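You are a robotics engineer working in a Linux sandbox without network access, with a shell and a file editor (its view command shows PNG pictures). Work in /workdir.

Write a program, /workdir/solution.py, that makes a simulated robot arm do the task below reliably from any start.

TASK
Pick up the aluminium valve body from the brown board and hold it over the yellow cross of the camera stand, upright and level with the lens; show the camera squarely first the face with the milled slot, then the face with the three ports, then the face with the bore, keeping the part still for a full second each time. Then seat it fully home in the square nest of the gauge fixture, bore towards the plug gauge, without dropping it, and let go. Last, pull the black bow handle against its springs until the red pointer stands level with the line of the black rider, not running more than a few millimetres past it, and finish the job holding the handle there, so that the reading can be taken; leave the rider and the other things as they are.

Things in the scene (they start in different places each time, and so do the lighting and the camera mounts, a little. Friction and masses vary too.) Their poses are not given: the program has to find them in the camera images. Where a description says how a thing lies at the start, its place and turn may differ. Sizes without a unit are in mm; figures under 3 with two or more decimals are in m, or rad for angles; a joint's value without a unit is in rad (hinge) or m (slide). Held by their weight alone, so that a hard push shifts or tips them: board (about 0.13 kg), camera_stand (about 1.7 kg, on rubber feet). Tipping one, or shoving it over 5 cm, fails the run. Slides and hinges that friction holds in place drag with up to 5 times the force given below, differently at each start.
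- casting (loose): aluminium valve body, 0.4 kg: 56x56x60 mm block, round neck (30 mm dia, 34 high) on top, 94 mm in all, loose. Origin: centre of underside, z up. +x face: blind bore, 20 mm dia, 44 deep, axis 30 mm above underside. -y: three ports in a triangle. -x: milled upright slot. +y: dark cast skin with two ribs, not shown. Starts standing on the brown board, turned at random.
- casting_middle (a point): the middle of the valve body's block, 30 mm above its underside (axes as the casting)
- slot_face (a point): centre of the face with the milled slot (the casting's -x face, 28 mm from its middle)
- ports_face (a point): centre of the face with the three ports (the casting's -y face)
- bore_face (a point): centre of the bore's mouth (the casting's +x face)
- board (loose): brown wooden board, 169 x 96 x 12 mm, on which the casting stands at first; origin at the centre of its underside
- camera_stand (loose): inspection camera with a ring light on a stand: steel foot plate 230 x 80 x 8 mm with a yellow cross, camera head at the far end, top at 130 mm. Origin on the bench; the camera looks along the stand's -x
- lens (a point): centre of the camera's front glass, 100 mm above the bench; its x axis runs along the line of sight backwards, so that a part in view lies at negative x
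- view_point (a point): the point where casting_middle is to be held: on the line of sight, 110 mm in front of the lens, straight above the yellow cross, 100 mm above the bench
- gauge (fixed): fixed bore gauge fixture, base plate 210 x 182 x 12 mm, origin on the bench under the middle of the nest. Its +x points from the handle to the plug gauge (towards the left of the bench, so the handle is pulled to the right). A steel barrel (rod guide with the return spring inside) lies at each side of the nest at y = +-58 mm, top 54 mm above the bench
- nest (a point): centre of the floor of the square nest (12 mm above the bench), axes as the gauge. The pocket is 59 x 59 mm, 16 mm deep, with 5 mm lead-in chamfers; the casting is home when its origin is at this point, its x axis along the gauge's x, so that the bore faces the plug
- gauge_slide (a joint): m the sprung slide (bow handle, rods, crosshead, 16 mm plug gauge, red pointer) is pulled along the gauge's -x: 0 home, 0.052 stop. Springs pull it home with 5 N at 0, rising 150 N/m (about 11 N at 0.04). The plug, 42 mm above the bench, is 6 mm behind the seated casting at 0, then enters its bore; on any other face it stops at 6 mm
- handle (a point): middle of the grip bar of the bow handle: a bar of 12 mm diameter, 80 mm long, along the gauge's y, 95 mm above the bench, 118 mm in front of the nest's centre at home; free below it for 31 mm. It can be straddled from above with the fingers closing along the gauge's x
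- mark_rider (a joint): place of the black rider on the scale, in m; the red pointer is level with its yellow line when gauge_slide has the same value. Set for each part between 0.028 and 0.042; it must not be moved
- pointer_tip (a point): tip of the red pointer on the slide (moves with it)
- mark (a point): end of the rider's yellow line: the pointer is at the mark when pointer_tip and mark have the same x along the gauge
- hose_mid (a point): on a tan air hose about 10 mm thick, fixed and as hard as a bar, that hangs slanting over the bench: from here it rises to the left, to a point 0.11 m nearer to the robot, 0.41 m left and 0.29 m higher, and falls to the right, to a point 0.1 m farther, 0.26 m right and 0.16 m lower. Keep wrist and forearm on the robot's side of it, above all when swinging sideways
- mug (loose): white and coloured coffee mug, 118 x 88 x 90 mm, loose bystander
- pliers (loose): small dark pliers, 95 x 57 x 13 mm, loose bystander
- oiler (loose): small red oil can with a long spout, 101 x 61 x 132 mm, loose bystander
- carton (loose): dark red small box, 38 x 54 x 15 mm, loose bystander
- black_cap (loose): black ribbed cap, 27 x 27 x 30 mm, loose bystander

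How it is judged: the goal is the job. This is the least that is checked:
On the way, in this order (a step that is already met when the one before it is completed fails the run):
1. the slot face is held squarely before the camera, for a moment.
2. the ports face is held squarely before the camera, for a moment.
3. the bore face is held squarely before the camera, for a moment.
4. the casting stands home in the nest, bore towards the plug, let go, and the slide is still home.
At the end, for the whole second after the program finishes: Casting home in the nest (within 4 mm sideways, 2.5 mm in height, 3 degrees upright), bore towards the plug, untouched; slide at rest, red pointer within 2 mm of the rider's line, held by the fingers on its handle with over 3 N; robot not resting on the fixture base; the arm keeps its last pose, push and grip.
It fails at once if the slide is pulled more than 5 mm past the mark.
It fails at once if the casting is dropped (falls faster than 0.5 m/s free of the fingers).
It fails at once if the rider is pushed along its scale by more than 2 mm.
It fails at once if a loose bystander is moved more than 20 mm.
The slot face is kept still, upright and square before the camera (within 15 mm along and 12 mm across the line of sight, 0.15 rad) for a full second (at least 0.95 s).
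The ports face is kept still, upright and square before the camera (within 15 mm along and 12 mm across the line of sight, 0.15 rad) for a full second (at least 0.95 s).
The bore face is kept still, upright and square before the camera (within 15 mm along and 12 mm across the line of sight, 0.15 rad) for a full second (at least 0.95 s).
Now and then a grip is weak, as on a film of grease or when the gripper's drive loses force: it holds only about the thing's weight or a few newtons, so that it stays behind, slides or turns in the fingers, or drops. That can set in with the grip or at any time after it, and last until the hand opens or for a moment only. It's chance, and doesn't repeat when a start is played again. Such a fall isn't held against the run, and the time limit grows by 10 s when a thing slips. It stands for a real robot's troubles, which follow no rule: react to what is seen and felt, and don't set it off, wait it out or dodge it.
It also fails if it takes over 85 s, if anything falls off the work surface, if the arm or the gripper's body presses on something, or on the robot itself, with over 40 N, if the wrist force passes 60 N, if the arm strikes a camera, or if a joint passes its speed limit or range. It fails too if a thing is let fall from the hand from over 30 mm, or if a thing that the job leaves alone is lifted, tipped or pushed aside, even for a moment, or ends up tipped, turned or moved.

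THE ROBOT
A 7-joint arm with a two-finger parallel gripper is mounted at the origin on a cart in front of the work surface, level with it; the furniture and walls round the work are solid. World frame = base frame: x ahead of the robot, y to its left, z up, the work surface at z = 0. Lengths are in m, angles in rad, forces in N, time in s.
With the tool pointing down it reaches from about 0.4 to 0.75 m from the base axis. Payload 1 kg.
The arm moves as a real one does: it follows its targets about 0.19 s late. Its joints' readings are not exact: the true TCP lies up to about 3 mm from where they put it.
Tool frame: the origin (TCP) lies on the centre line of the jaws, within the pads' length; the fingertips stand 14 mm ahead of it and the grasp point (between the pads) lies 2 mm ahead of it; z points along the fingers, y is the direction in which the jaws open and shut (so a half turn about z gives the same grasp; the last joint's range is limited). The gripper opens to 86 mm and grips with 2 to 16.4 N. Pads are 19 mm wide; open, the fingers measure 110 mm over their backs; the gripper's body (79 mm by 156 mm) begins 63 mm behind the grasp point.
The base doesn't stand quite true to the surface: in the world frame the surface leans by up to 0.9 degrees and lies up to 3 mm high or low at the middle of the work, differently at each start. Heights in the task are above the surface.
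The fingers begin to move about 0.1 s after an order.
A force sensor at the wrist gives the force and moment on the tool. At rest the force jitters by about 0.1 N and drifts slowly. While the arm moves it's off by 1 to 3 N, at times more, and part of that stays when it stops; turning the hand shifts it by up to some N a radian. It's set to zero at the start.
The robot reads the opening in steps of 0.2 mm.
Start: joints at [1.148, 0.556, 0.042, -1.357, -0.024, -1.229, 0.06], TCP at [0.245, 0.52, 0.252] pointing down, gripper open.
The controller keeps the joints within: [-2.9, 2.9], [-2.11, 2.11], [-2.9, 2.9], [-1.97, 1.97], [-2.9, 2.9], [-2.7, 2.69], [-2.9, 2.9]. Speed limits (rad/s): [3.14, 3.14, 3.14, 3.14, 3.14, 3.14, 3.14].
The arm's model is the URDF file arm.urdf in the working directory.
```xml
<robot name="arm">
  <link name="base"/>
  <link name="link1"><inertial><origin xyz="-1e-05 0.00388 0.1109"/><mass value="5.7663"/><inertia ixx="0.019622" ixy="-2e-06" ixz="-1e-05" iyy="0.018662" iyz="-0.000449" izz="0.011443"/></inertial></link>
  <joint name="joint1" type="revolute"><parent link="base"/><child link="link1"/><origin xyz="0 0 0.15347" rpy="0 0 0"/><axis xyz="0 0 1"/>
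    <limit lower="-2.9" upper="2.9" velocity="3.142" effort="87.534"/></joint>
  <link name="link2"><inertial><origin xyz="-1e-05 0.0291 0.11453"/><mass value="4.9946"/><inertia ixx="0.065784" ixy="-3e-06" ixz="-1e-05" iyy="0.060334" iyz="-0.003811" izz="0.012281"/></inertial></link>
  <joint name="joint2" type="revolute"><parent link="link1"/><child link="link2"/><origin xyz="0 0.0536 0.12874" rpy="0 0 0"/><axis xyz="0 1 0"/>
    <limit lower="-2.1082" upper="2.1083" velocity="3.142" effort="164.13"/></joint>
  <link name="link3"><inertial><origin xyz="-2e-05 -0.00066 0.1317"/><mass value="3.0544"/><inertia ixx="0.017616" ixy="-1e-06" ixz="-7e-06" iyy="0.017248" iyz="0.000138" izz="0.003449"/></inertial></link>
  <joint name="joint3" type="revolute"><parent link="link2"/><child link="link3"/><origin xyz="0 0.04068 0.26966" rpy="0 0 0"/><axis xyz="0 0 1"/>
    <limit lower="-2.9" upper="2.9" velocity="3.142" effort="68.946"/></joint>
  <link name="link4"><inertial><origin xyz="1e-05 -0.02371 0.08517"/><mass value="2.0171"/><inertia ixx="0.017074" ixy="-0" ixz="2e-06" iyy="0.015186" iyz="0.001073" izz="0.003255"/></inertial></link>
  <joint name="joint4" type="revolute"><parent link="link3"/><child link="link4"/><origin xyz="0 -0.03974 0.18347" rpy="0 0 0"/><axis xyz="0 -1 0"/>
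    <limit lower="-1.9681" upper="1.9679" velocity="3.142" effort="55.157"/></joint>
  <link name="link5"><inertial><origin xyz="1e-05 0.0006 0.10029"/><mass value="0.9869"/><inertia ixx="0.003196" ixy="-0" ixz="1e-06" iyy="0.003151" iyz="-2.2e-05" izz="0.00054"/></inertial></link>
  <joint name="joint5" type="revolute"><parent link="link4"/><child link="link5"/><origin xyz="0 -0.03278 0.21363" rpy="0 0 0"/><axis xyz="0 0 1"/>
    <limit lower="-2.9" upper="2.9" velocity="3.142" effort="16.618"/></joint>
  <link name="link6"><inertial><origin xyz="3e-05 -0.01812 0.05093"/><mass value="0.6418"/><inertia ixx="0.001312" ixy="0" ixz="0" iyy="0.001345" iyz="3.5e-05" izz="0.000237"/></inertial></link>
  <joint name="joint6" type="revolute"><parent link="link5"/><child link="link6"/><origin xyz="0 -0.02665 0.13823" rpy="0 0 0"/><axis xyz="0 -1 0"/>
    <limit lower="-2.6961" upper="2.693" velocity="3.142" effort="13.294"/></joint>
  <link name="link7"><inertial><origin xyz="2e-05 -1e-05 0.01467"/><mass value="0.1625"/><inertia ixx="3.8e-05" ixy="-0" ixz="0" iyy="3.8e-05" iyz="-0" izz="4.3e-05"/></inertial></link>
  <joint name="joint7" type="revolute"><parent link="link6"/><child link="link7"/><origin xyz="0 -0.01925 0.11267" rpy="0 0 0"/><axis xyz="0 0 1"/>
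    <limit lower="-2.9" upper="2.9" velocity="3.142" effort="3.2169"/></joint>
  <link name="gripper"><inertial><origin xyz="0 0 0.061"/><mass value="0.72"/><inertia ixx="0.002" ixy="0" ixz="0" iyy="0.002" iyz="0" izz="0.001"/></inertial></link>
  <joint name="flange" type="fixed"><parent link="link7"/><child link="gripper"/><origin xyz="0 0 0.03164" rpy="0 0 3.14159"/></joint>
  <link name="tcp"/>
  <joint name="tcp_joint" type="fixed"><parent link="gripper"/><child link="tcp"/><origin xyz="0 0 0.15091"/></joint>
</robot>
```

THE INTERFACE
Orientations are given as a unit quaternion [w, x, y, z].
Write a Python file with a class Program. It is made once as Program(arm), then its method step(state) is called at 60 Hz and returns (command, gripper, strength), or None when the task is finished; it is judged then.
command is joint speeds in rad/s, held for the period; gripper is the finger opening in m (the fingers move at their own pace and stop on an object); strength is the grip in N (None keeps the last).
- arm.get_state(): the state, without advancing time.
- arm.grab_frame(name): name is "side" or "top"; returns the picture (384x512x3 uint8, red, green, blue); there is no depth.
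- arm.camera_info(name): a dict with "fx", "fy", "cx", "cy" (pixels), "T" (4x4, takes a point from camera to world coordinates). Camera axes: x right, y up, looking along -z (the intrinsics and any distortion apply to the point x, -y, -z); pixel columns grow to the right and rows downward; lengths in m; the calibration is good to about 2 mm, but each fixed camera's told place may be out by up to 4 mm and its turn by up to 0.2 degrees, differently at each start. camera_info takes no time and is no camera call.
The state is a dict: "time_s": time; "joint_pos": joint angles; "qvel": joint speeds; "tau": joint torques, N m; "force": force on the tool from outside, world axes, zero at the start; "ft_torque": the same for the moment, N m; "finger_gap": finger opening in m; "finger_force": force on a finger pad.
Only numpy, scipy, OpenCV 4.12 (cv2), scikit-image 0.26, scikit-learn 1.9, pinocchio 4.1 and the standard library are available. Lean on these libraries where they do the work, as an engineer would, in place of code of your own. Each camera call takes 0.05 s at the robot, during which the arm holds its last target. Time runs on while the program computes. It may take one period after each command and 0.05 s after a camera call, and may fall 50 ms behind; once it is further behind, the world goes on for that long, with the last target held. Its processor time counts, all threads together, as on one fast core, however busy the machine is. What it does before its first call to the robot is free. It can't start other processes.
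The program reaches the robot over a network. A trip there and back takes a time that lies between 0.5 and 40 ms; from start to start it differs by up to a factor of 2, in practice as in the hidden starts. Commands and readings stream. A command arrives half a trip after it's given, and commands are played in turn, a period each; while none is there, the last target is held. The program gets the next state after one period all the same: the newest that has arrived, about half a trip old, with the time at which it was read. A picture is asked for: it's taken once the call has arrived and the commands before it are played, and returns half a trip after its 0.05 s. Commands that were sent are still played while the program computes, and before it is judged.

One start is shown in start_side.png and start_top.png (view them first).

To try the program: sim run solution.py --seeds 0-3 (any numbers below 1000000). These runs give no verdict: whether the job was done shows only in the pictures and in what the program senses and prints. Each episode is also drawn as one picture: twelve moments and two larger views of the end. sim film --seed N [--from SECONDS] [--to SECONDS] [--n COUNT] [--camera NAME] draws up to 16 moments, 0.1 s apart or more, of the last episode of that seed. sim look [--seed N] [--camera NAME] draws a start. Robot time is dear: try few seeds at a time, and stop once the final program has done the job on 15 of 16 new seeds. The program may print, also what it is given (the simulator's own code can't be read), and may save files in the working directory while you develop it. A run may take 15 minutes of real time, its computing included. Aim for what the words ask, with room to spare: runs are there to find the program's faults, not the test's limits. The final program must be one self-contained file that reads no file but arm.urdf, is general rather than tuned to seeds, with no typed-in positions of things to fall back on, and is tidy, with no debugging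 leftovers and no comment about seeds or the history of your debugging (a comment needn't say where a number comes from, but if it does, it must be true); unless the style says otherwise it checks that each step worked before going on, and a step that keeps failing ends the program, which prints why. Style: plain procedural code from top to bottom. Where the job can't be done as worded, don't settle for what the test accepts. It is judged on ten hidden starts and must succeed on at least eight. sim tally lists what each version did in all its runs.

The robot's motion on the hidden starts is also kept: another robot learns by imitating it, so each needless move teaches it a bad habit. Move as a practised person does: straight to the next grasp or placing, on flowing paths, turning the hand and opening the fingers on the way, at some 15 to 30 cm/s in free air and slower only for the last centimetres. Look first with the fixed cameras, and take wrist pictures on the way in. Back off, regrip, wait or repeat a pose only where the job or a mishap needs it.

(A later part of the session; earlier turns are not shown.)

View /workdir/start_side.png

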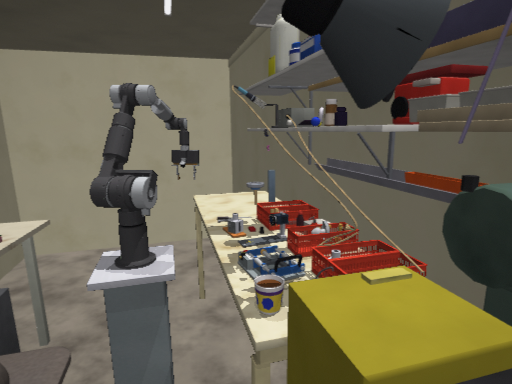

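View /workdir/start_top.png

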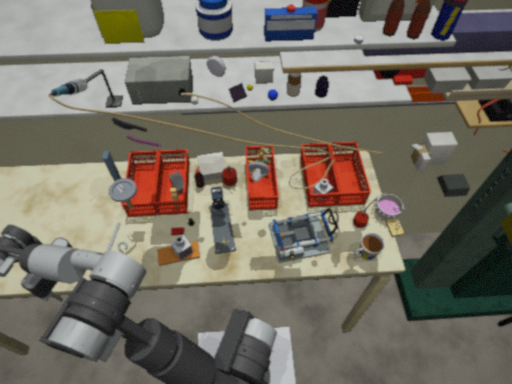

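```bash
cd /workdir && cat > solution.py <<'E'
"""Inspect a valve body before a camera, seat it in a bore gauge and pull the gauge to its mark.

The things are found by fitting rendered drawings of them to the two cameras' pictures. The hand
is fitted in the same way, which ties the cameras to the arm's own coordinates. The job itself,
at the end of the file, is a generator that yields one command per control period.
"""
import os
from collections import deque
from types import SimpleNamespace

import cv2
import numpy as np
import pinocchio as pin
from scipy.optimize import least_squares

cv2.setNumThreads(1)

PERIOD = 1 / 60
START_JOINTS = np.array([1.148, 0.556, 0.042, -1.357, -0.024, -1.229, 0.06])
JOINT_RANGE = np.array([2.9, 2.1, 2.9, 1.96, 2.9, 2.69, 2.9]) - 0.01
JOINT_SPEED = 2.6
TRAVEL_SPEED = 0.19      # mean speed in free air
TURN_SPEED = 1.35        # mean turning speed of the hand
ELBOW = -0.7             # joint 3: swings the elbow out of the top camera's view of the work
GRIP = 16.4
NECK_HOLD = 0.050        # TCP above the casting's middle when the neck is gripped
UP = np.array([0.0, 0.0, 1.0])
LENS_BLUR = {"top": 0.8, "side": 0.35}    # pixels
FACES = [("slot", np.pi), ("ports", np.pi / 2), ("bore", 0.0)]    # casting's yaw on the stand

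URDF = os.path.join(os.path.dirname(os.path.abspath(__file__)), "arm.urdf")
MODEL = pin.buildModelFromUrdf(URDF if os.path.exists(URDF) else "arm.urdf")
DATA = MODEL.createData()
TCP = MODEL.getFrameId("tcp")

robot = SimpleNamespace()    # the arm, its newest state and what has been commanded
scene = SimpleNamespace()    # what is known about the cameras and the things


class Mishap(Exception):
    """A step went wrong and may be tried again."""


class Failure(Exception):
    """The job can't go on."""


# ---------------------------------------------------------------- geometry

def frame(origin, yaw=0.0):
    T = np.eye(4)
    T[:3, :3] = pin.exp3(yaw * UP)
    T[:3, 3] = origin
    return T


def turned(T, rotation_vector):
    T = T.copy()
    T[:3, :3] = pin.exp3(np.asarray(rotation_vector, float)) @ T[:3, :3]
    return T


def heading(T):
    return np.arctan2(T[1, 0], T[0, 0])


def wrap(angle):
    return (angle + np.pi) % (2 * np.pi) - np.pi


def place(T, millimetres):
    return 1e-3 * np.asarray(millimetres, float) @ T[:3, :3].T + T[:3, 3]


def tool_pose(joints):
    pin.framesForwardKinematics(MODEL, DATA, joints)
    return DATA.oMf[TCP].homogeneous


def project(camera, points):
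    p = (points - camera["T"][:3, 3]) @ camera["T"][:3, :3]
    return np.stack([camera["cx"] - camera["fx"] * p[..., 0] / p[..., 2],
                     camera["cy"] + camera["fy"] * p[..., 1] / p[..., 2]], -1)


# ---------------------------------------------------------------- drawings of the things, in mm
# Shapes of the same stuff share a colour, which is fitted to each picture; tone darkens it.

def box(stuff, x0, x1, y0, y1, z0, z1, tone=1.0):
    corners = np.sort(np.array([[x0, y0, z0], [x1, y1, z1]], "f4"), axis=0)
    return stuff, tone, corners[0], corners[1], 0.0


def rod(stuff, a, b, radius, tone=1.0):
    return stuff, tone, np.array(a, "f4"), np.array(b, "f4"), radius


def draw_gauge(slide=0.0, mark=35.0):
    s, r = -slide, 100 - mark
    shapes = [
        box("plate", -91, 119, -84, 98, 0, 12),
        box("plate", 23.7, 116, 73, 96.7, 12, 51.7),
        box("scale", 23.7, 116, 73, 85.8, 51.7, 52.2),
        box("black", r - 6.8, r + 6.8, 86.4, 100.8, 51.7, 63),
        box("black", r - 6.8, r + 6.8, 98.5, 100.8, 33, 51.7),
        box("line", r - 3, r + 3, 86.4, 98.8, 63, 63.3),
        rod("brass", (r, 100.8, 47), (r, 109, 47), 4.7),
        box("blue", s + 93.7, s + 106.7, -67, 67, 30.7, 54.8),
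        box("blue", s - 104, s - 94, -67.4, 67.4, 28.4, 54.7),
        box("red", s + 96, s + 104, 62.7, 73.6, 52.4, 59.4),
        box("red", s + 97.3, s + 102.7, 73.6, 79.5, 52.4, 59.4),
        rod("steel", (s + 34, 0, 42), (s + 94, 0, 42), 8),
        rod("brass", (s + 84.3, 0, 42), (s + 94, 0, 42), 12.6),
        rod("black", (s - 118, -41, 95), (s - 118, 41, 95), 6)]
    for k in (-1, 1):
        y = 58 * k
        shapes += [
            rod("steel", (-49.5, y, 42), (49.5, y, 42), 12),
            rod("steel", (s - 107.7, y, 42), (s + 112.6, y, 42), 7.6),
            rod("black", (s - 99.6, 46 * k, 49.4), (s - 111.5, 46 * k, 87), 5.1),
            rod("black", (s - 111.5, 46 * k, 85), (s - 118, 40 * k, 96), 5.1)]
        for inner, top in ((29.5, 24), (32.5, 28)):
            shapes += [box("nest", k * inner, k * 45, -49.4, 49.4, 12, top),
                       box("nest", -45, 45, k * inner, k * 49.4, 12, top)]
        for x in (-36, 36):
            shapes += [box("blue", x - 7, x + 7, y - 12, y + 12, 12, 46.6),
                       box("blue", x - 7, x + 7, y - 6.2, y + 6.2, 46.6, 54)]
    return shapes


def draw_stand():
    """The origin lies under the yellow cross."""
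    return [
        box("plate", -45, 185, -40, 40, 1, 8),
        box("cross", -20, 20, -2.2, 2.2, 8, 8.3),
        box("cross", -2.2, 2.2, -20, 20, 8, 8.3),
        rod("steel", (-34.6, 29.6, 8), (-34.6, 29.6, 10), 3.4),
        rod("steel", (-34.6, -29.6, 8), (-34.6, -29.6, 10), 3.4),
        box("steel", 152.5, 186.5, -17, 17, 8, 18),
        rod("steel", (169.5, 0, 8), (169.5, 0, 80), 9.6),
        box("head", 130, 190, -21, 21, 79.5, 121.4),
        box("steel", 164.4, 176, -16.5, 16.5, 121.4, 129.6),
        rod("black", (109, 0, 100), (124, 0, 100), 25.6),
        rod("black", (124, 0, 100), (130, 0, 100), 15)]


def draw_casting():
    """The origin is the middle of the block. The block and the neck come first, then the marks."""
    return [
        box("metal", -28, 28, -28, 28, -30, 30),
        rod("metal", (0, 0, 30), (0, 0, 64), 15),
        rod("metal", (0, 0, 64), (0, 0, 64.2), 7, tone=0.15),
        box("metal", -28.2, -28, -5.7, 5.7, -23, 22, tone=0.3),
        box("metal", -27, 27, 28, 28.3, -29, 29, tone=0.58),
        rod("metal", (28, 0, 0), (28.2, 0, 0), 10, tone=0.4),
        *(rod("metal", (x, -28, z), (x, -28.2, z), 5.2, tone=0.3)
          for x, z in ((0, 11.5), (-13, -13), (13, -13)))]


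def draw_hand():
    """The gripper's body and the wrist behind it, in the tool frame."""
    shapes = [
        box("body", -22, 22, -56.3, 56.3, -149, -79),
        rod("flange", (0, 0, -180.5), (0, 0, -149), 24.5),
        rod("body", (0, 0, -266), (0, 0, -180.5), 25.4),
        box("bracket", -53, -20, -10.7, 10.7, -98.5, -69.5)]
    for k, lid in ((-1, "left lid"), (1, "right lid")):
        shapes += [rod("body", (0, 56.3 * k, -149), (0, 56.3 * k, -79), 22),
                   box(lid, -19.7, 19.7, 0, 56.3 * k, -149.3, -149),
                   rod(lid, (0, 56.3 * k, -149.3), (0, 56.3 * k, -149), 19.7)]
    return shapes


def arm_outline(joints):
    """Cylinders (end, end, radius in mm) round the upper arm, elbow, forearm and wrist."""
    tool_pose(joints)
    rods = [(3, (0, 0, -270), (0, 0, 110), 52),
            (4, (0, 115, 0), (0, 0, 0), 52), (4, (0, 0, 0), (0, -64, 0), 42),
            (5, (0, 0, -200), (0, 0, -50), 30), (5, (0, 0, -70), (0, 0, 110), 40),
            (6, (0, 78, 0), (0, -40, 0), 42)]
    return [(*place(DATA.oMi[j].homogeneous, [a, b]), r) for j, a, b, r in rods]


def hand_outline(joints, gap):
    T, y = tool_pose(joints), 500 * gap + 6
    rods = [((0, k, -150), (0, k, -74), 26) for k in (-55, -20, 20, 55)]
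    rods += [((0, 0, -270), (0, 0, -150), 28), ((-40, 0, -105), (-40, 0, -66), 16),
             ((0, y, -75), (0, y, 14), 9), ((0, -y, -75), (0, -y, 14), 9)]
    return [(*place(T, [a, b]), r) for a, b, r in rods]


# ---------------------------------------------------------------- rendering

def blur(image, sigma):
    return cv2.GaussianBlur(image, (0, 0), sigma, borderType=cv2.BORDER_REPLICATE)


def cover(camera, cylinders):
    """The pixels that the cylinders hide."""
    mask = np.zeros((384, 512), "u1")
    angles = np.linspace(0, 2 * np.pi, 16, endpoint=False)
    for a, b, radius in cylinders:
        across = np.linalg.svd((b - a)[None])[2][1:]
        rim = 1e-3 * radius * np.c_[np.cos(angles), np.sin(angles)] @ across
        pixels = np.round(project(camera, np.r_[a + rim, b + rim])).astype("i4")
        cv2.fillConvexPoly(mask, cv2.convexHull(pixels), 1)
    return mask > 0


def pixel_bounds(camera, shapes, T):
    a, b = np.array([s[2] for s in shapes]), np.array([s[3] for s in shapes])
    along = (b - a) ** 2 / ((b - a) ** 2).sum(1, keepdims=True)
    swell = np.array([[s[4]] for s in shapes]) * np.sqrt(np.maximum(1 - along, 0))
    lo, hi = np.minimum(a, b) - swell, np.maximum(a, b) + swell
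    corners = lo[:, None] + np.indices((2, 2, 2)).reshape(3, 8).T * (hi - lo)[:, None]
    pixels = project(camera, place(T, corners))
    return np.floor(pixels.min(1) + 0.5).astype(int), np.floor(pixels.max(1) + 1.5).astype(int)


def window(camera, shapes, T, margin):
    lo, hi = pixel_bounds(camera, shapes, T)
    return np.clip(lo.min(0) - margin, 0, (510, 382)), np.clip(hi.max(0) + margin, 2, (512, 384))


def hit_box(eye, rays, lo, hi):
    t0, t1 = (lo - eye)[:, None] / rays, (hi - eye)[:, None] / rays
    entry = np.minimum(t0, t1)
    t = entry.max(0)
    return t, t < np.maximum(t0, t1).min(0), -np.sign(rays) * (entry == t)


def hit_rod(eye, rays, a, b, radius):
    length = np.linalg.norm(b - a)
    axis = (b - a) / length
    eye_along, rays_along = (eye - a) @ axis, axis @ rays
    eye_across, across = eye - a - eye_along * axis, rays - axis[:, None] * rays_along
    rate = (across * across).sum(0)
    nearest = -(eye_across @ across) / rate
    miss = eye_across[:, None] + nearest * across
    half = np.sqrt((radius ** 2 - (miss * miss).sum(0)) / rate)
    t0, t1 = -eye_along / rays_along, (length - eye_along) / rays_along
    t = np.maximum(nearest - half, np.minimum(t0, t1))
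    normal = np.where(t > nearest - half, -np.sign(rays_along) * axis[:, None],
                      (miss - half * across) / radius)
    return t, t < np.minimum(nearest + half, np.maximum(t0, t1)), normal


def render(camera, shapes, T, lo, hi, n=3):
    """Cast n x n rays per pixel of a window.

    The first layer is the background's share of each pixel. Then each stuff has four: its share,
    and that times its normal, so that a lit picture is a linear mix of the layers.
    """
    i, j = np.divmod(np.arange(n * n), n)
    u = np.arange(lo[0], hi[0])[None, :, None] + (i + (j + 0.5) / n) / n - 0.5
    v = np.arange(lo[1], hi[1])[:, None, None] + (j + (n - i - 0.5) / n) / n - 0.5
    x = ((u - camera["cx"]) / camera["fx"]).astype("f4")
    y = ((camera["cy"] - v) / camera["fy"]).astype("f4")
    C = (np.linalg.inv(T) @ camera["T"]).astype("f4")
    eye, rays = 1e3 * C[:3, 3], np.stack([C[k, 0] * x + C[k, 1] * y - C[k, 2] for k in range(3)])
    depth = np.full(rays.shape[1:], np.inf, "f4")
    which, normals = np.zeros(depth.shape, int), np.zeros(rays.shape, "f4")
    starts, ends = (np.maximum(c - lo, 0) for c in pixel_bounds(camera, shapes, T))
    for k, (_, _, a, b, radius) in enumerate(shapes):
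        part = np.s_[..., starts[k, 1]:ends[k, 1], starts[k, 0]:ends[k, 0], :]
        size, some = depth[part].shape, rays[part].reshape(3, -1)
        with np.errstate(all="ignore"):
            t, hit, normal = hit_rod(eye, some, a, b, radius) if radius else hit_box(eye, some, a, b)
        hit = hit.reshape(size) & (t.reshape(size) < depth[part])
        np.copyto(depth[part], t.reshape(size), where=hit)
        np.copyto(which[part], k + 1, where=hit)
        np.copyto(normals[part], normal.reshape((3,) + size), where=hit)
    stuffs = sorted({s[0] for s in shapes})
    stuff = np.array([0] + [stuffs.index(s[0]) for s in shapes])[which]
    share = np.array([0.0] + [s[1] for s in shapes])[which].ravel() / n ** 2
    h, w = depth.shape[:2]
    cell = (np.arange(h * w).reshape(h, w, 1) * len(stuffs) + stuff).ravel()
    terms = [np.bincount(cell, share * f, h * w * len(stuffs)) for f in (1, *normals.reshape(3, -1))]
    return np.dstack([(which == 0).mean(2), np.stack(terms, -1).reshape(h, w, -1)]).astype("f4")


# ---------------------------------------------------------------- fitting drawings to pictures

def compare(view, shift, shapes, T, variants, soft):
    """Match a drawing, shifted by some pixels, with a picture; colours are fitted robustly.

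    Returns the normal equations for more shift and for steps towards each variant, and the misfit.
    """
    camera = dict(view, cx=view["cx"] + shift[0], cy=view["cy"] + shift[1])
    lo, hi = window(camera, shapes, T, 5)
    part = np.s_[lo[1]:hi[1], lo[0]:hi[0]]
    sigma = np.hypot(LENS_BLUR[view["name"]], soft)
    sharp = render(camera, shapes, T, lo, hi)
    layers, image, free = blur(sharp, sigma), blur(view["image"][part], soft), ~view["hidden"][part]
    used = (cv2.dilate((sharp[..., 0] < 0.9).astype("u1"), np.ones((5, 5))) > 0) & free
    if used.sum() < 30:
        return 0.0, 0.0, 7.0

    # What lies behind the thing is filled in from the pixels round it.
    clear = np.dstack([image, np.ones_like(free, "f4")]) * ((layers[..., :1] > 0.96) & free[..., None])
    around = blur(clear, 1.3 + soft) + 0.01 * blur(clear, 5)
    behind = (around[..., :3] / (around[..., 3:] + 1e-9))[used]

    A = layers[used][:, 1:].astype(float)
    target = image[used] - layers[used][:, :1] * behind
    ridge, weight = np.diag(np.tile([0.002, 0.05, 0.05, 0.05], A.shape[1] // 4)), np.ones(len(A))
    for _ in range(3):
        solver = np.linalg.inv((A.T * weight) @ A + ridge) @ (A.T * weight)
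        colours = solver @ target
        residual = target - A @ colours
        error = (residual ** 2).sum(1)
        scale = 3 * max(np.median(error), 30.0)
        weight = (1 + error / scale) ** -1.5

    changes = [-np.gradient(layers, axis=1), -np.gradient(layers, axis=0)]
    changes += [blur(render(camera, *variant, lo, hi) - sharp, sigma) for variant in variants]
    J = np.array([c[used][:, 1:] @ colours + c[used][:, :1] * behind for c in changes])
    root = np.sqrt(weight / scale)[:, None]
    J = ((J - A @ (solver @ J)) * root).reshape(len(J), -1)
    return J @ J.T, J @ (residual * root).ravel(), np.log(error + 60).mean()


def fit(views, draw, T, axes=(UP,), settings=(), softs=(2, 1.5, 1.2, 0.8, 0.6, 0.4, 0.4)):
    """Fit a drawing's place in each picture, its turn about the axes, and its settings in mm.

    Each round is one Gauss-Newton step on pictures blurred by the next of the softs.
    """
    settings, axes = np.array(settings, float), 0.03 * np.reshape(axes, (-1, 3))
    shifts = np.zeros((len(views), 2))
    for soft in softs:
        shapes = draw(*settings)
        variants = [(shapes, turned(T, axis)) for axis in axes]
        variants += [(draw(*(settings + step)), T) for step in np.eye(len(settings))]
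        count = shifts.size + len(variants)
        H, g, misfit = 0.05 * np.eye(count), np.zeros(count), 0.0
        for i, view in enumerate(views):
            rows = [2 * i, 2 * i + 1, *range(shifts.size, count)]
            h, b, cost = compare(view, shifts[i], shapes, T, variants, soft)
            H[np.ix_(rows, rows)] += h
            g[rows] += b
            misfit += cost / len(views)
        step = np.clip(1.3 * np.linalg.solve(H, g), -4, 4)
        move, turn, change = np.split(step, [shifts.size, shifts.size + len(axes)])
        shifts += np.clip(move, -1.5, 1.5).reshape(-1, 2)
        T, settings = turned(T, turn @ axes), settings + change
    return SimpleNamespace(
        T=T, settings=settings, shifts=shifts, misfit=misfit,
        pixels={v["name"]: project(v, T[:3, 3]) + s for v, s in zip(views, shifts)},
        doubts=np.sqrt(np.diag(np.linalg.inv(H)))[:shifts.size].reshape(-1, 2))


# ---------------------------------------------------------------- rough search

def plan_view(top, height):
    """The top picture laid out on a level plane over the arm's reach, 4 mm to a cell."""
    X, Y = np.meshgrid(np.arange(0.3, 0.7, 0.004), np.arange(-0.5, 0.5, 0.004))
    points = np.dstack([X, Y, np.full_like(X, height)])
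    plan = cv2.remap(top["image"], project(top, points).astype("f4"), None, cv2.INTER_LINEAR,
                     borderMode=cv2.BORDER_REPLICATE)
    return plan, points


def patch_mean(plan, yaw, *rectangles):
    """For each cell, the mean over some rectangles (in mm) laid round it and turned by yaw."""
    gx, gy = np.meshgrid(*[np.arange(-120, 121, 4)] * 2)
    x, y = np.cos(yaw) * gx + np.sin(yaw) * gy, np.cos(yaw) * gy - np.sin(yaw) * gx
    kernel = sum(np.clip(np.minimum(x - x0, x1 - x) / 4 + 0.5, 0, 1)
                 * np.clip(np.minimum(y - y0, y1 - y) / 4 + 0.5, 0, 1) for x0, x1, y0, y1 in rectangles)
    return cv2.filter2D(plan, -1, (kernel / kernel.sum()).astype("f4"), borderType=cv2.BORDER_REPLICATE)


def best_place(what, scores, least, points, yaws):
    k, row, column = np.unravel_index(np.argmax(scores), np.shape(scores))
    if scores[k][row, column] < least:
        raise Failure(f"the {what} is not to be seen")
    return frame((*points[row, column, :2], 0), yaws[k])


def spot_gauge(top):
    """By its blue crossheads and posts; its x axis points to the left."""
    plan, points = plan_view(top, 0.052)
    blue = np.clip((plan[..., 2] - plan[..., 0]) / (plan[..., 2] + plan[..., 0] + 20), 0, 0.4)
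    parts = [(95, 105, -60, 55), (-104, -94, -60, 60)]
    parts += [(x - 6, x + 6, y - 6, y + 6) for x in (-36, 36) for y in (-58, 58)]
    yaws = np.pi / 2 + np.arange(-0.8, 0.81, 0.08)
    return best_place("gauge", [patch_mean(blue, yaw, *parts) for yaw in yaws], 0.04, points, yaws)


def spot_stand(top):
    """By its dark plate, with bright bench on three sides, and the yellow cross."""
    plan, points = plan_view(top, 0.009)
    light = np.log(plan.max(2) + 5)
    yellow = (plan[..., :2].min(2) - plan[..., 2]) / (plan.max(2) + 10)
    cross = np.clip(yellow - blur(yellow, 3), -0.05, 0.15)
    scores, yaws = [], np.arange(-0.64, 0.65, 0.08)
    for yaw in yaws:
        bench = [patch_mean(light, yaw, side)
                 for side in ((-58, -48, -40, 40), (-40, 100, 44, 54), (-40, 100, -54, -44))]
        scores.append(np.min(bench, 0) + 0.3 * np.mean(bench, 0)
                      - 1.3 * patch_mean(light, yaw, (-40, 100, -38, 38))
                      + 5 * patch_mean(cross, yaw, (-20, 20, -2, 2), (-2, 2, -20, 20)))
    return best_place("camera stand", scores, 0.5, points, yaws)


def spot_board(top):
    """By the largest patch of orange-brown."""
    plan, points = plan_view(top, 0.012)
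    r, g, b = cv2.split(plan)
    brown = (g - b > 0.35 * (r - b)) & (g - b < 0.68 * (r - b)) & (b < 0.65 * r)
    brown = cv2.morphologyEx(brown.astype("f4"), cv2.MORPH_OPEN, np.ones((3, 3)))
    amount = cv2.GaussianBlur(brown, (0, 0), 14, borderType=cv2.BORDER_CONSTANT)
    return best_place("board", [amount], 0.04, points, [0.0])[:3, 3]


def likeness(view, shapes, T, points):
    """How well the picture shows the grey casting, turned like T, at each of the points."""
    lo, hi = window(view, shapes, T, 3)
    layers = blur(render(view, shapes, T, lo, hi, n=2), 0.8)
    inside = 1 - layers[..., 0]
    ring = np.clip(blur(inside, 1.5) - inside, 0, None)
    shade = (layers[..., 1] + layers[..., 2:] @ T[2, :3].astype("f4")) / np.maximum(inside, 0.01)
    corner = project(view, points) + lo - project(view, T[:3, 3])
    start = np.maximum(np.floor(corner.min((0, 1))), 0).astype(int)
    end = np.ceil(corner.max((0, 1))).astype(int) + hi - lo + 1
    r, g, b = cv2.split(view["image"][start[1]:end[1], start[0]:end[0]])
    score = cv2.matchTemplate(r + g + b, shade, cv2.TM_CCOEFF_NORMED, mask=(inside > 0.85).astype("f4"))
    warm = np.clip(10 * (r - b) / (r + b + 20), 0, 1)
    score = np.nan_to_num(score, posinf=0, neginf=0)
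    score += 0.6 * cv2.matchTemplate(warm, ring / ring.sum() - inside / inside.sum(), cv2.TM_CCORR)
    return cv2.remap(score, (corner - start).astype("f4"), None, cv2.INTER_LINEAR,
                     borderMode=cv2.BORDER_REPLICATE)


def fit_casting(views, T, axes=(UP,)):
    """Try all four quarter turns about the neck and keep the best fit."""
    fits = [fit(views, draw_casting, turned(T, k * np.pi / 2 * T[:3, 2]), axes,
                softs=(1.5, 1.2, 0.8, 0.5, 0.4, 0.4)) for k in range(4)]
    return min(fits, key=lambda f: f.misfit)


def find_casting_on_board(views, near):
    offsets = np.arange(-0.12, 0.121, 0.003)
    points = np.dstack(np.broadcast_arrays(near[0] + offsets, near[1] + offsets[:, None], 0.042))
    yaws = np.arange(0, 2 * np.pi, np.pi / 8)
    scores = [likeness(views[0], draw_casting(), frame((*near[:2], 0.042), yaw), points) for yaw in yaws]
    T = best_place("casting", scores, 0.5, points, yaws)
    T[2, 3] = 0.042
    return fit_casting(views, T)


# ---------------------------------------------------------------- survey

def look(names=("top", "side"), frames=1):
    """Take pictures with the arm at rest. Each view carries its camera and what the robot hides."""
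    joints, gap = robot.state["joint_pos"], robot.state["finger_gap"]
    images = [np.mean([robot.arm.grab_frame(name) for _ in range(frames)], 0, "f4") for name in names]
    views = []
    for name, image in zip(names, images):
        camera = scene.cameras[name]
        arm = cover(camera, arm_outline(joints))
        views.append(dict(camera, name=name, image=image, behind_arm=arm,
                          hidden=arm | cover(camera, hand_outline(joints, gap))))
    return views


def sight_hand(views, doubt):
    """Note where the cameras see the hand, whose place the joints give to within doubt pixels."""
    T = tool_pose(robot.state["joint_pos"])
    found = fit([dict(v, hidden=v["behind_arm"]) for v in views], draw_hand, T, axes=(),
                softs=(1.5, 1.0, 0.6, 0.4, 0.4))
    body = place(T, (0, 0, -125))
    for view, shift, own in zip(views, found.shifts, found.doubts):
        scene.hand_sightings.append((view["name"], body, project(view, body) + shift, np.hypot(doubt, own)))
    return found


def survey():
    """Find the cameras' errors, the bench's height and lean, and the things' places on it."""
    names, things = list(scene.told), list(scene.sightings)
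    spreads = np.r_[np.tile([0.002] * 3 + [0.0018] * 3, 2), 0.002, 0.008, 0.008]

    def unpack(x):
        errors, bench, places = x[:12].reshape(2, 6), x[12:15], x[15:].reshape(-1, 2)
        cameras = {}
        for name, error in zip(names, errors):
            cameras[name] = dict(scene.told[name], T=turned(scene.told[name]["T"], error[3:]))
            cameras[name]["T"][:3, 3] += error[:3]
        heights = bench[0] + (places - places.mean(0)) @ bench[1:]
        return cameras, {thing: np.r_[p, scene.sightings[thing].T[2, 3] + z]
                         for thing, p, z in zip(things, places, heights)}

    def residuals(x):
        cameras, points = unpack(x)
        rows = [(project(cameras[name], p) - pixel) / doubt for name, p, pixel, doubt in scene.hand_sightings]
        for thing, found in scene.sightings.items():
            rows += [(project(cameras[name], points[thing]) - pixel) / np.hypot(0.15, doubt)
                     for (name, pixel), doubt in zip(found.pixels.items(), found.doubts)]
        return np.concatenate([x[:15] / spreads, *rows])

    start = np.r_[np.zeros(15), np.ravel([scene.sightings[thing].T[:2, 3] for thing in things])]
    solution = least_squares(residuals, start, loss="soft_l1", f_scale=2, x_scale=0.002, max_nfev=6)
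    scene.cameras, points = unpack(solution.x)
    scene.poses = {thing: frame(points[thing], heading(scene.sightings[thing].T)) for thing in things}


def first_look():
    scene.told = {name: robot.arm.camera_info(name) for name in ("top", "side")}
    scene.cameras, scene.hand_sightings = scene.told, []
    views = look(frames=2)
    sight_hand(views, doubt=0.45)
    scene.sightings = {
        "gauge": fit(views, draw_gauge, spot_gauge(views[0]), settings=(0, 35)),
        "stand": fit(views, draw_stand, spot_stand(views[0])),
        "casting": find_casting_on_board(views, spot_board(views[0]))}
    survey()
    scene.mark = read_gauge(views[0], 0, scene.sightings["gauge"].settings[1])


def read_gauge(top, slide, mark):
    """How far the pointer has yet to go to the rider's line. The guesses are in mm."""
    slide, mark = fit([top], draw_gauge, scene.poses["gauge"], (), (slide, mark), (1.0, 0.6, 0.4, 0.4)).settings
    return 1e-3 * (mark - slide)


# ---------------------------------------------------------------- moving
# A stance is the hand's place and turn and the elbow: x, y, z, yaw, lean about x and y, joint 3.

def stance(point, yaw, lean=(0, 0)):
    return np.r_[point, yaw, lean, ELBOW]


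def stance_pose(x):
    return turned(frame(x[:3], x[3]) @ np.diag([1, -1, -1, 1]), (x[4], x[5], 0))


def solve_joints(x, joints):
    goal, joints, free = stance_pose(x), joints.copy(), [0, 1, 3, 4, 5, 6]
    joints[2] = x[6]
    for _ in range(2):
        T = tool_pose(joints)
        error = np.r_[goal[:3, 3] - T[:3, 3], pin.log3(goal[:3, :3] @ T[:3, :3].T)]
        J = pin.computeFrameJacobian(MODEL, DATA, joints, TCP, pin.LOCAL_WORLD_ALIGNED)[:, free]
        joints[free] += np.linalg.solve(J.T @ J + 1e-5 * np.eye(6), J.T @ error)
    return np.clip(joints, -JOINT_RANGE, JOINT_RANGE)


def hand_pose():
    return tool_pose(robot.state["joint_pos"])


def force():
    return np.mean(list(robot.forces)[-4:], 0)


def wake():
    measured = robot.state["joint_pos"]
    robot.target = measured + np.clip(START_JOINTS - measured, -0.02, 0.02)
    robot.joints, robot.expected = robot.target.copy(), robot.target.copy()
    robot.recent = deque([robot.joints], maxlen=6)
    robot.forces = deque([robot.state["force"]], maxlen=30)
    robot.trim, robot.trim_rate = np.zeros(7), 2.5
    T = tool_pose(robot.joints)
    robot.stance = np.r_[T[:3, 3], heading(T), 0, 0, robot.joints[2]]
    robot.opening, robot.holding = 0.086, None


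def tick(x):
    """Command one period towards a stance, and watch the grip and the wrist force."""
    robot.stance, robot.joints = x, solve_joints(x, robot.joints)

    # The joints follow with a delay and a lag; what friction and load leave over is trimmed out.
    robot.recent.append(robot.joints)
    pace = (robot.recent[0] - robot.expected) / 0.125
    robot.expected += PERIOD * pace
    gain = robot.trim_rate / (1 + (np.abs(pace[:6]).max() / 0.15) ** 2)
    robot.trim += PERIOD * gain * (robot.expected - robot.state["joint_pos"])
    robot.trim = np.clip(robot.trim, -0.04, 0.04)
    speeds = (np.clip(robot.joints + robot.trim, -JOINT_RANGE, JOINT_RANGE) - robot.target) / PERIOD
    speeds /= max(1, np.abs(speeds).max() / JOINT_SPEED)
    robot.target += PERIOD * speeds
    yield speeds, robot.opening, GRIP

    robot.forces.append(robot.state["force"])
    if robot.holding and abs(robot.state["finger_gap"] - robot.holding) > 0.004:
        raise Mishap("the grip gave way")


def ease(u):
    return 0.5 - 0.5 * np.cos(np.pi * np.clip(u, 0, 1))


def travel_time(step):
    return max(np.linalg.norm(step[:3]) / TRAVEL_SPEED, np.abs(step[3:]).max() / TURN_SPEED, 0.45)


def glide(*legs, until=None):
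    """Follow legs (change of stance, start time, duration) that overlap into one flowing path."""
    start, end = robot.stance, max(begin + duration for _, begin, duration in legs)
    for t in np.arange(PERIOD, end + PERIOD, PERIOD):
        yield from tick(start + sum(step * ease((t - begin) / duration) for step, begin, duration in legs))
        if until and until():
            return True
    return False


def move(goal, duration=None, until=None):
    step = goal - robot.stance
    return (yield from glide((step, 0, duration or travel_time(step)), until=until))


def shift(vector):
    return np.r_[vector, np.zeros(4)]


def wait(seconds, until=None):
    end = robot.state["time_s"] + seconds
    while robot.state["time_s"] < end:
        if until and until():
            return True
        yield from tick(robot.stance)
    return False


def settle(distance=0.001, angle=0.012):
    def arrived():
        error = np.linalg.inv(stance_pose(robot.stance)) @ hand_pose()
        return np.linalg.norm(error[:3, 3]) < distance and np.linalg.norm(pin.log3(error[:3, :3])) < angle
    return (yield from wait(1.0, arrived))


def close_on(width):
    """Close the fingers gently on something of this width."""
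    robot.trim_rate = 0
    while robot.opening > width - 0.006:
        robot.opening -= 0.06 * PERIOD
        yield from tick(robot.stance)
    robot.opening = 0.0
    yield from wait(0.5, lambda: robot.state["finger_force"] > 0.8 * GRIP)
    yield from wait(0.08)
    if abs(robot.state["finger_gap"] - width) > 0.003:
        raise Mishap("the fingers missed")
    robot.holding = robot.state["finger_gap"]


def let_go(opening):
    robot.holding, robot.opening = None, opening
    yield from wait(0.6, lambda: robot.state["finger_gap"] > opening - 0.012)
    robot.trim_rate = 2.5


# ---------------------------------------------------------------- the job

def carry_stance(middle, yaw):
    """The stance that puts the held casting's middle at a point, turned by yaw."""
    x = stance(middle, yaw - scene.twist)
    x[:3] -= stance_pose(x)[:3, :3] @ scene.offset
    return x


def held_pose():
    T = hand_pose()
    return frame(place(T, 1e3 * scene.offset), heading(T) + scene.twist)


def pick_up():
    casting = scene.poses["casting"]
    goal = stance(casting[:3, 3] + NECK_HOLD * UP, heading(casting) - np.pi / 2)
    robot.opening = 0.056
    down = shift(-0.05 * UP)
    across = goal - down - robot.stance
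    time = travel_time(across)
    yield from glide((across, 0, time), (down, time - 0.4, 0.85))
    yield from settle(0.002)
    yield from close_on(0.030)
    T = hand_pose()
    scene.twist = heading(casting) - heading(T)
    scene.offset = (casting[:3, 3] - T[:3, 3]) @ T[:3, :3] * (1, 0, 1)
    robot.trim_rate = 2.5


def check_grasp(side):
    """Measure, from the side camera, how the casting hangs in the fingers."""
    T, hand = held_pose(), hand_pose()
    found = fit([side], draw_casting, T, softs=(1.2, 0.8, 0.6, 0.4, 0.4))
    A = np.array([project(side, T[:3, 3] + 1e-3 * hand[:3, k]) - project(side, T[:3, 3]) for k in (0, 2)])
    across, along = 1e-3 * np.linalg.solve(A @ A.T + 0.003 * np.eye(2), A @ found.shifts[0])
    return np.array([across, 0, along]), wrap(heading(found.T) - heading(T)), found.misfit


def show_faces():
    for name, yaw in FACES:
        stand = scene.poses["stand"]
        goal = carry_stance(place(stand, (0, 0, 100)), heading(stand) + yaw)
        step = goal - robot.stance
        if name == "slot":
            rise = shift(step[2] * UP)
            inward = shift(stand[:3, 0] * min(step[:3] @ stand[:3, 0], 0))
            time = travel_time(step)
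            yield from glide((rise, 0, 0.7), (inward, 0.3, 0.7 * time), (step - rise - inward, 0.3, time))
        else:
            yield from move(goal)
        yield from settle()
        start = robot.state["time_s"]
        views = look()
        sight_hand(views, doubt=0.3)
        survey()
        moved, turn, misfit = check_grasp(dict(views[1], **scene.cameras["side"]))
        print(name, moved, turn, misfit)
        scene.offset += 0.7 * moved
        scene.twist += 0.3 * turn
        yield from tick(robot.stance)
        yield from wait(start + 1.15 - robot.state["time_s"])


def seat():
    gauge = scene.poses["gauge"]
    home = carry_stance(place(gauge, (0, 0, 42)), heading(gauge))
    rise, down = shift(0.012 * UP), shift(-0.046 * UP)
    across = home + shift(0.024 * UP) - down - rise - robot.stance
    time = travel_time(across)
    yield from glide((rise, 0, 0.5), (across, 0, time), (down, time - 0.15, 0.7))
    yield from settle(0.0015)
    hanging = force()
    robot.trim_rate = 0
    yield from move(home - shift(0.003 * UP), 1.0, lambda: (force() - hanging)[2] > 12)
    yield from wait(0.5, lambda: (force() - hanging)[2] > 5)
    print("seat", hand_pose()[:3, 3] - home[:3], force() - hanging)
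    yield from let_go(0.056)


def pull_handle():
    gauge = scene.poses["gauge"]
    pull = -gauge[:3, 0]
    goal = stance(place(gauge, (-118, 0, 96)), heading(gauge) - np.pi / 2)
    rise = shift(0.045 * UP)
    down = shift((goal[2] - robot.stance[2] - 0.045) * UP)
    yield from glide((rise, 0, 0.55), (goal - robot.stance - rise - down, 0.35, 0.8), (down, 0.85, 0.7))
    yield from settle(0.002)
    yield from close_on(0.012)
    home = hand_pose()[:3, 3]
    print("handle", home - goal[:3], force())
    robot.trim_rate = 2.5
    goal[:3] = home + scene.mark * pull
    yield from move(goal, 1.2)
    yield from settle(0.0004)
    left = read_gauge(look(["top"], 2)[0], 1e3 * scene.mark, 1e3 * scene.mark)
    print("mark", scene.mark, "left", left, "pulled", (hand_pose()[:3, 3] - home) @ pull, force())
    yield from wait(0.5)


def job():
    wake()
    try:
        first_look()
        yield from pick_up()
        yield from show_faces()
        yield from seat()
        yield from pull_handle()
    except (Mishap, Failure) as reason:
        print(f"Stopped: {reason}.")
        yield from let_go(robot.opening)
        yield from wait(1)
        look()


class Program:
    def __init__(self, arm):
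        robot.arm = arm
        self.commands = job()

    def step(self, state):
        robot.state = state
        return next(self.commands, None)
E
cat > dev/offline.py <<'E'
import sys,time;sys.path.insert(0,'/workdir')
import solution as S
from common import *
from multiprocessing import Pool
class Arm:
    def __init__(s,d): s.d=d;s.n=0
    def camera_info(s,n): return s.d[n+'_info']
    def grab_frame(s,n): s.n+=1;return s.d[n][s.n%len(s.d[n])]
def one(i):
    d=load(i);S.robot.arm=Arm(d);S.robot.state=d['st'];t=time.process_time();S.first_look();t=time.process_time()-t
    P=S.scene.poses;G=S.scene.sightings
    return i,t,np.array([np.r_[P[k][:3,3],S.heading(P[k])] for k in P]),S.scene.mark,G['gauge'].settings,[G[k].misfit for k in G],G['casting'].doubts
if __name__=='__main__':
    R=Pool(4).map(one,range(64))
    np.set_printoptions(linewidth=220,suppress=True)
    for i,t,P,m,s,mf,db in R: print(i,'%.2f'%t,P.ravel().round(3),'%.1f'%(m*1e3),s.round(1),np.round(mf,1),db.ravel().round(2))
    print(np.sort([r[3]*1e3 for r in R]).round(1));A=np.array([r[2] for r in R]);print(A.min(0).round(3),A.max(0).round(3))
    pickle.dump(R,open('/workdir/data/layouts.pkl','wb'))
E
export OMP_NUM_THREADS=1 OPENBLAS_NUM_THREADS=1; python3 dev/offline.py
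```

```text
0 0.90 [ 0.505 -0.22  -0.003  1.561  0.418  0.143 -0.001  0.014  0.449  0.288  0.041  1.245] 29.3 [ 0.7 29.9] [5.9 5.3 5.2] [0.03 0.03 0.06 0.08]
1 0.91 [ 0.497 -0.226 -0.001  1.435  0.482  0.058 -0.    -0.153  0.485  0.279  0.042  1.379] 39.6 [ 0.9 40. ] [5.3 5.3 5.3] [0.04 0.03 0.06 0.07]
2 0.90 [ 0.468 -0.261 -0.003  1.757  0.455  0.052 -0.002  0.009  0.523  0.183  0.041  1.008] 31.8 [-0.2 32.2] [5.5 5.3 5.4] [0.04 0.04 0.05 0.07]
3 0.81 [ 0.508 -0.113  0.     1.624  0.502  0.125  0.    -0.117  0.411  0.309  0.043  0.863] 40.8 [ 0.1 40.7] [5.6 5.6 5.4] [0.04 0.04 0.04 0.06]
4 0.88 [ 0.502 -0.248  0.     1.521  0.453  0.062 -0.    -0.013  0.521  0.257  0.042  0.858] 40.9 [ 0.7 41.3] [5.6 5.4 5.3] [0.03 0.04 0.05 0.06]
5 0.85 [ 0.49  -0.208 -0.003  1.705  0.46   0.069  0.    -0.084  0.396  0.226  0.045  1.057] 34.7 [-0.3 34.6] [5.9 5.5 5.5] [0.04 0.03 0.05 0.07]
6 0.83 [ 0.467 -0.259  0.001  1.689  0.478  0.08   0.001  0.105  0.391  0.318  0.043  1.598] 29.0 [ 0.9 29.5] [5.8 5.5 5.1] [0.04 0.03 0.05 0.07]
7 0.82 [ 0.511 -0.122 -0.001  1.691  0.49   0.134 -0.001 -0.127  0.377  0.335  0.041  2.47 ] 32.5 [ 0.1 32.3] [5.8 5.8 5.3] [0.04 0.04 0.04 0.05]
8 0.83 [ 0.525 -0.121 -0.001  1.595  0.426  0.086  0.001 -0.068  0.482  0.227  0.044  1.718] 41.9 [ 1.5 43.1] [5.7 5.8 5.6] [0.05 0.04 0.06 0.07]
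9 0.76 [ 0.515 -0.186 -0.002  1.542  0.441  0.105 -0.002 -0.067  0.425  0.292  0.041  1.385] 31.3 [ 0.5 31.6] [5.6 5.4 5.4] [0.04 0.04 0.06 0.06]
10 0.79 [ 0.513 -0.157 -0.     1.746  0.491  0.099  0.001 -0.046  0.416  0.266  0.044  2.077] 30.0 [ 0.9 30.7] [5.1 5.2 4.9] [0.04 0.04 0.04 0.06]
11 0.73 [ 0.471 -0.268  0.001  1.554  0.486  0.116 -0.     0.012  0.449  0.3    0.041  1.107] 35.6 [-0.1 36. ] [5.8 5.4 5.4] [0.03 0.03 0.05 0.07]
12 0.92 [ 0.523 -0.179  0.001  1.694  0.44   0.046  0.     0.008  0.524  0.259  0.041  0.844] 35.7 [ 0.8 36.8] [5.7 5.3 5.2] [0.05 0.05 0.06 0.07]
13 0.91 [ 0.52  -0.247 -0.001  1.537  0.483  0.022 -0.     0.094  0.46   0.166  0.043  0.754] 34.4 [ 0.5 34.7] [6.2 5.5 5.2] [0.04 0.04 0.05 0.06]
14 0.93 [ 0.526 -0.158 -0.001  1.583  0.464  0.098 -0.001 -0.117  0.556  0.275  0.041  2.1  ] 30.1 [-0.1 30.2] [5.5 5.5 5.3] [0.05 0.04 0.05 0.06]
15 0.91 [ 0.494 -0.192 -0.003  1.727  0.421  0.127 -0.002  0.105  0.424  0.309  0.041  1.121] 33.1 [ 0.6 33.7] [5.5 5.4 5.3] [0.04 0.04 0.05 0.07]
16 0.70 [ 0.481 -0.255 -0.003  1.396  0.427  0.107  0.     0.035  0.5    0.302  0.044  1.781] 35.4 [ 1.7 36.7] [6.  5.2 5.3] [0.06 0.05 0.06 0.08]
17 0.77 [ 0.494 -0.18   0.002  1.773  0.48   0.036  0.001  0.062  0.472  0.195  0.042  1.539] 36.8 [ 1.3 38.4] [6.1 5.8 5.5] [0.04 0.03 0.05 0.08]
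18 0.66 [ 0.498 -0.171 -0.     1.382  0.476  0.042  0.     0.068  0.548  0.279  0.043  1.485] 38.8 [ 1.2 39.7] [5.4 5.7 5.4] [0.05 0.04 0.06 0.08]
19 0.76 [ 0.503 -0.251 -0.003  1.622  0.454  0.126 -0.    -0.02   0.439  0.305  0.043  1.081] 33.8 [-0.1 34. ] [5.7 5.1 5.2] [0.04 0.03 0.05 0.07]
20 0.84 [ 0.513 -0.227  0.003  1.703  0.423  0.097 -0.    -0.063  0.424  0.271  0.04   2.203] 36.4 [ 0.5 38.4] [5.6 5.2 5.1] [0.04 0.04 0.06 0.08]
21 0.83 [ 0.506 -0.244 -0.002  1.65   0.436  0.141 -0.002  0.048  0.508  0.323  0.04   0.812] 30.3 [ 0.2 30.4] [6.3 5.4 5.3] [0.04 0.04 0.05 0.06]
22 0.81 [ 0.517 -0.15  -0.     1.693  0.438  0.118 -0.001 -0.126  0.462  0.264  0.041  2.309] 33.8 [ 0.9 34.7] [5.4 5.5 5.4] [0.04 0.04 0.04 0.05]
23 0.76 [ 0.5   -0.162  0.001  1.532  0.496  0.054  0.001 -0.041  0.452  0.257  0.042  0.643] 36.0 [-1.8 34.5] [5.6 5.6 5.2] [0.05 0.04 0.04 0.05]
24 0.74 [ 0.518 -0.236 -0.001  1.473  0.435  0.033 -0.002 -0.051  0.414  0.215  0.039  1.128] 35.2 [ 0.4 35.6] [5.6 5.3 5.3] [0.04 0.03 0.04 0.06]
25 0.72 [ 0.502 -0.187 -0.001  1.521  0.463  0.153  0.001 -0.096  0.393  0.369  0.043  1.345] 38.6 [ 1.2 39.6] [6.1 5.6 5. ] [0.04 0.05 0.06 0.07]
26 0.82 [ 0.495 -0.231  0.002  1.595  0.459  0.039  0.001  0.128  0.509  0.165  0.042  1.622] 35.4 [ 0.8 36.2] [5.5 5.5 5.5] [0.06 0.06 0.08 0.09]
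27 0.84 [ 0.481 -0.272 -0.002  1.619  0.478  0.063 -0.002 -0.036  0.454  0.263  0.04   1.155] 28.8 [ 1.4 30.5] [6.5 5.9 5.7] [0.04 0.04 0.07 0.1 ]
28 0.83 [ 0.497 -0.235 -0.     1.525  0.459  0.038 -0.     0.109  0.429  0.296  0.042  1.705] 29.0 [-0.3 28.9] [6.  5.8 5.6] [0.05 0.04 0.05 0.07]
29 0.77 [ 0.52  -0.162  0.001  1.453  0.422  0.104  0.001  0.042  0.462  0.234  0.042  0.944] 40.0 [ 0.1 40.8] [5.4 5.3 5.1] [0.03 0.03 0.06 0.08]
30 0.86 [ 0.511 -0.207  0.     1.688  0.441  0.08   0.001  0.05   0.481  0.332  0.044  0.375] 35.0 [ 0.6 36.4] [5.9 5.2 6. ] [0.17 0.17 0.16 0.16]
31 0.77 [ 0.519 -0.135 -0.001  1.415  0.495  0.077 -0.001  0.142  0.477  0.262  0.041  1.311] 32.2 [ 4.5 36.5] [6.3 6.2 5.6] [0.05 0.04 0.07 0.07]
32 0.75 [ 0.503 -0.224  0.     1.595  0.458  0.053  0.001  0.013  0.411  0.241  0.043  1.526] 33.0 [ 0.3 33.6] [5.6 5.3 5.4] [0.04 0.03 0.05 0.07]
33 0.74 [ 0.52  -0.118 -0.002  1.685  0.452  0.122 -0.001 -0.138  0.425  0.311  0.041  1.373] 38.2 [ 1. 39.] [5.5 5.5 5.3] [0.04 0.04 0.05 0.08]
34 0.83 [ 0.515 -0.139 -0.001  1.778  0.449  0.073 -0.001  0.055  0.386  0.33   0.042  2.282] 39.9 [ 0.6 40.5] [5.5 5.5 5.1] [0.03 0.03 0.04 0.05]
35 0.68 [ 0.483 -0.182 -0.001  1.389  0.458  0.079 -0.    -0.101  0.5    0.23   0.042  1.951] 27.8 [ 1.2 28.9] [5.4 5.5 5.3] [0.04 0.04 0.04 0.08]
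36 0.73 [ 0.492 -0.089 -0.002  1.454  0.478  0.13  -0.002  0.052  0.409  0.276  0.039  1.355] 30.9 [ 0.6 32. ] [5.4 5.5 5.2] [0.03 0.03 0.04 0.06]
37 0.75 [ 0.508 -0.183  0.002  1.492  0.422  0.063  0.    -0.021  0.498  0.261  0.042  2.038] 30.2 [ 1.1 31.2] [6.2 5.6 5.3] [0.04 0.03 0.05 0.06]
38 0.78 [ 0.525 -0.187  0.001  1.584  0.5    0.065 -0.    -0.124  0.516  0.325  0.04   1.933] 32.9 [-0.1 33. ] [5.9 5.7 5.4] [0.06 0.04 0.04 0.05]
39 0.73 [ 0.523 -0.1   -0.001  1.593  0.411  0.162 -0.     0.078  0.407  0.316  0.043  0.921] 28.9 [ 1.2 29.7] [5.2 5.3 5.1] [0.04 0.04 0.04 0.05]
40 0.76 [ 0.511 -0.222  0.001  1.502  0.41   0.109  0.001 -0.117  0.49   0.293  0.043  1.205] 30.2 [ 0.1 30.6] [5.8 5.5 5.2] [0.03 0.02 0.04 0.05]
41 0.91 [ 0.512 -0.194  0.001  1.77   0.41   0.079 -0.     0.116  0.513  0.341  0.041  1.499] 39.5 [ 0.5 40.1] [5.8 5.2 5.1] [0.03 0.03 0.05 0.06]
42 0.72 [ 0.492 -0.136  0.     1.38   0.491  0.108 -0.     0.131  0.422  0.293  0.041  1.435] 31.6 [ 0.7 32.2] [5.4 5.6 5.3] [0.04 0.04 0.07 0.08]
43 0.77 [ 0.506 -0.218  0.001  1.47   0.456  0.026  0.002  0.133  0.431  0.193  0.044  1.665] 35.0 [-0.7 34.3] [6.3 5.9 5.2] [0.05 0.04 0.05 0.07]
44 0.85 [ 0.524 -0.187  0.001  1.555  0.479  0.092  0.001  0.098  0.482  0.258  0.043  0.408] 39.7 [-0.4 39. ] [5.4 5.3 5.9] [0.07 0.06 0.1  0.15]
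45 0.78 [ 0.483 -0.158 -0.001  1.386  0.435  0.055 -0.002  0.002  0.479  0.253  0.039  1.268] 35.9 [ 0.2 35.8] [5.6 5.8 5.5] [0.1  0.09 0.06 0.08]
46 0.85 [ 0.507 -0.256  0.001  1.687  0.455  0.025  0.001  0.006  0.415  0.246  0.042  1.989] 28.7 [-1.  27.9] [5.6 5.2 5.2] [0.04 0.03 0.04 0.06]
47 0.80 [ 0.504 -0.145 -0.002  1.551  0.488  0.095 -0.002  0.089  0.486  0.299  0.039  1.825] 31.4 [ 0.9 32.1] [5.5 5.7 5.2] [0.04 0.03 0.04 0.06]
48 0.73 [ 0.483 -0.215 -0.     1.514  0.419  0.106 -0.    -0.072  0.453  0.31   0.041  1.651] 36.9 [-0.7 36.4] [5.8 6.1 5. ] [0.04 0.03 0.04 0.06]
49 0.74 [ 0.523 -0.177 -0.002  1.596  0.472  0.029 -0.     0.029  0.48   0.237  0.044  2.068] 28.7 [ 0.4 29. ] [5.6 5.5 5.2] [0.04 0.03 0.04 0.05]
50 0.79 [ 0.486 -0.212 -0.002  1.768  0.496  0.038 -0.    -0.037  0.49   0.176  0.043  1.39 ] 35.8 [ 1.7 36.9] [5.7 5.5 5.5] [0.05 0.04 0.05 0.07]
51 0.81 [ 0.46  -0.26   0.001  1.771  0.442  0.039 -0.001  0.084  0.533  0.304  0.039  2.075] 30.4 [ 0.2 31.2] [6.  5.4 5.5] [0.06 0.05 0.05 0.07]
52 0.77 [ 0.49  -0.183 -0.001  1.402  0.401  0.152  0.    -0.013  0.482  0.326  0.043  0.571] 35.0 [-1.  34.2] [5.6 5.2 5. ] [0.04 0.04 0.05 0.05]
53 0.81 [ 0.492 -0.252  0.001  1.69   0.47   0.103  0.001 -0.052  0.531  0.269  0.043  2.333] 40.6 [ 1.1 41.3] [5.6 5.4 5.6] [0.05 0.04 0.08 0.09]
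54 0.79 [ 0.517 -0.223 -0.001  1.527  0.42   0.085 -0.001  0.063  0.484  0.223  0.041  1.155] 39.8 [ 0.4 40. ] [5.7 5.3 5.4] [0.04 0.04 0.05 0.07]
55 0.92 [ 0.475 -0.203  0.     1.764  0.488  0.078  0.     0.032  0.443  0.267  0.042  2.346] 35.6 [-0.  36.2] [5.8 6.  5.4] [0.04 0.04 0.05 0.06]
56 0.83 [ 0.524 -0.157 -0.001  1.632  0.483  0.056 -0.    -0.007  0.505  0.26   0.042  2.145] 28.7 [ 1.3 29.3] [5.3 5.6 5.3] [0.05 0.04 0.06 0.06]
57 0.88 [ 0.514 -0.177  0.001  1.765  0.438  0.088 -0.001  0.031  0.436  0.301  0.04   1.87 ] 33.1 [ 1.5 34.4] [5.7 5.7 5.5] [0.09 0.08 0.07 0.1 ]
58 0.86 [ 0.493 -0.263 -0.003  1.595  0.469  0.055 -0.001 -0.063  0.532  0.338  0.042  1.085] 41.1 [ 0.8 41.9] [5.8 5.1 4.9] [0.04 0.04 0.05 0.06]
59 0.82 [ 0.484 -0.155  0.002  1.419  0.422  0.06   0.     0.07   0.439  0.22   0.042  2.051] 30.6 [ 0.  30.8] [5.4 5.7 5.4] [0.04 0.04 0.05 0.06]
60 0.85 [ 0.53  -0.18  -0.     1.606  0.44   0.061 -0.    -0.139  0.499  0.264  0.042  2.318] 33.7 [ 0.3 34.3] [5.5 5.4 5.3] [0.05 0.04 0.05 0.07]
61 0.87 [ 0.473 -0.267 -0.003  1.556  0.485  0.051 -0.002  0.027  0.459  0.206  0.04   2.392] 29.0 [ 0.2 29.3] [6.2 5.5 5.4] [0.03 0.03 0.04 0.05]
62 0.87 [ 0.504 -0.202  0.001  1.547  0.416  0.012 -0.    -0.144  0.471  0.227  0.041  1.591] 36.8 [ 0.4 36.8] [5.9 5.6 5.3] [0.05 0.04 0.05 0.07]
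63 0.89 [ 0.499 -0.11   0.003  1.512  0.467  0.125  0.003  0.019  0.484  0.272  0.044  0.956] 34.4 [ 0.  34.3] [5.9 6.  5.2] [0.04 0.03 0.06 0.08]
[27.8 28.7 28.7 28.7 28.8 28.9 29.  29.  29.  29.3 30.  30.1 30.2 30.2 30.3 30.4 30.6 30.9 31.3 31.4 31.6 31.8 32.2 32.5 32.9 33.  33.1 33.1 33.7 33.8 33.8 34.4 34.4 34.7 35.  35.  35.  35.2 35.4 35.4 35.6 35.6 35.7
 35.8 35.9 36.  36.4 36.8 36.8 36.9 38.2 38.6 38.8 39.5 39.6 39.7 39.8 39.9 40.  40.6 40.8 40.9 41.1 41.9]
[[ 0.46  -0.272 -0.003  1.38 ]
 [ 0.401  0.012 -0.002 -0.153]
 [ 0.377  0.165  0.039  0.375]] [[ 0.53  -0.089  0.003  1.778]
 [ 0.502  0.162  0.003  0.142]
 [ 0.556  0.369  0.045  2.47 ]]
```

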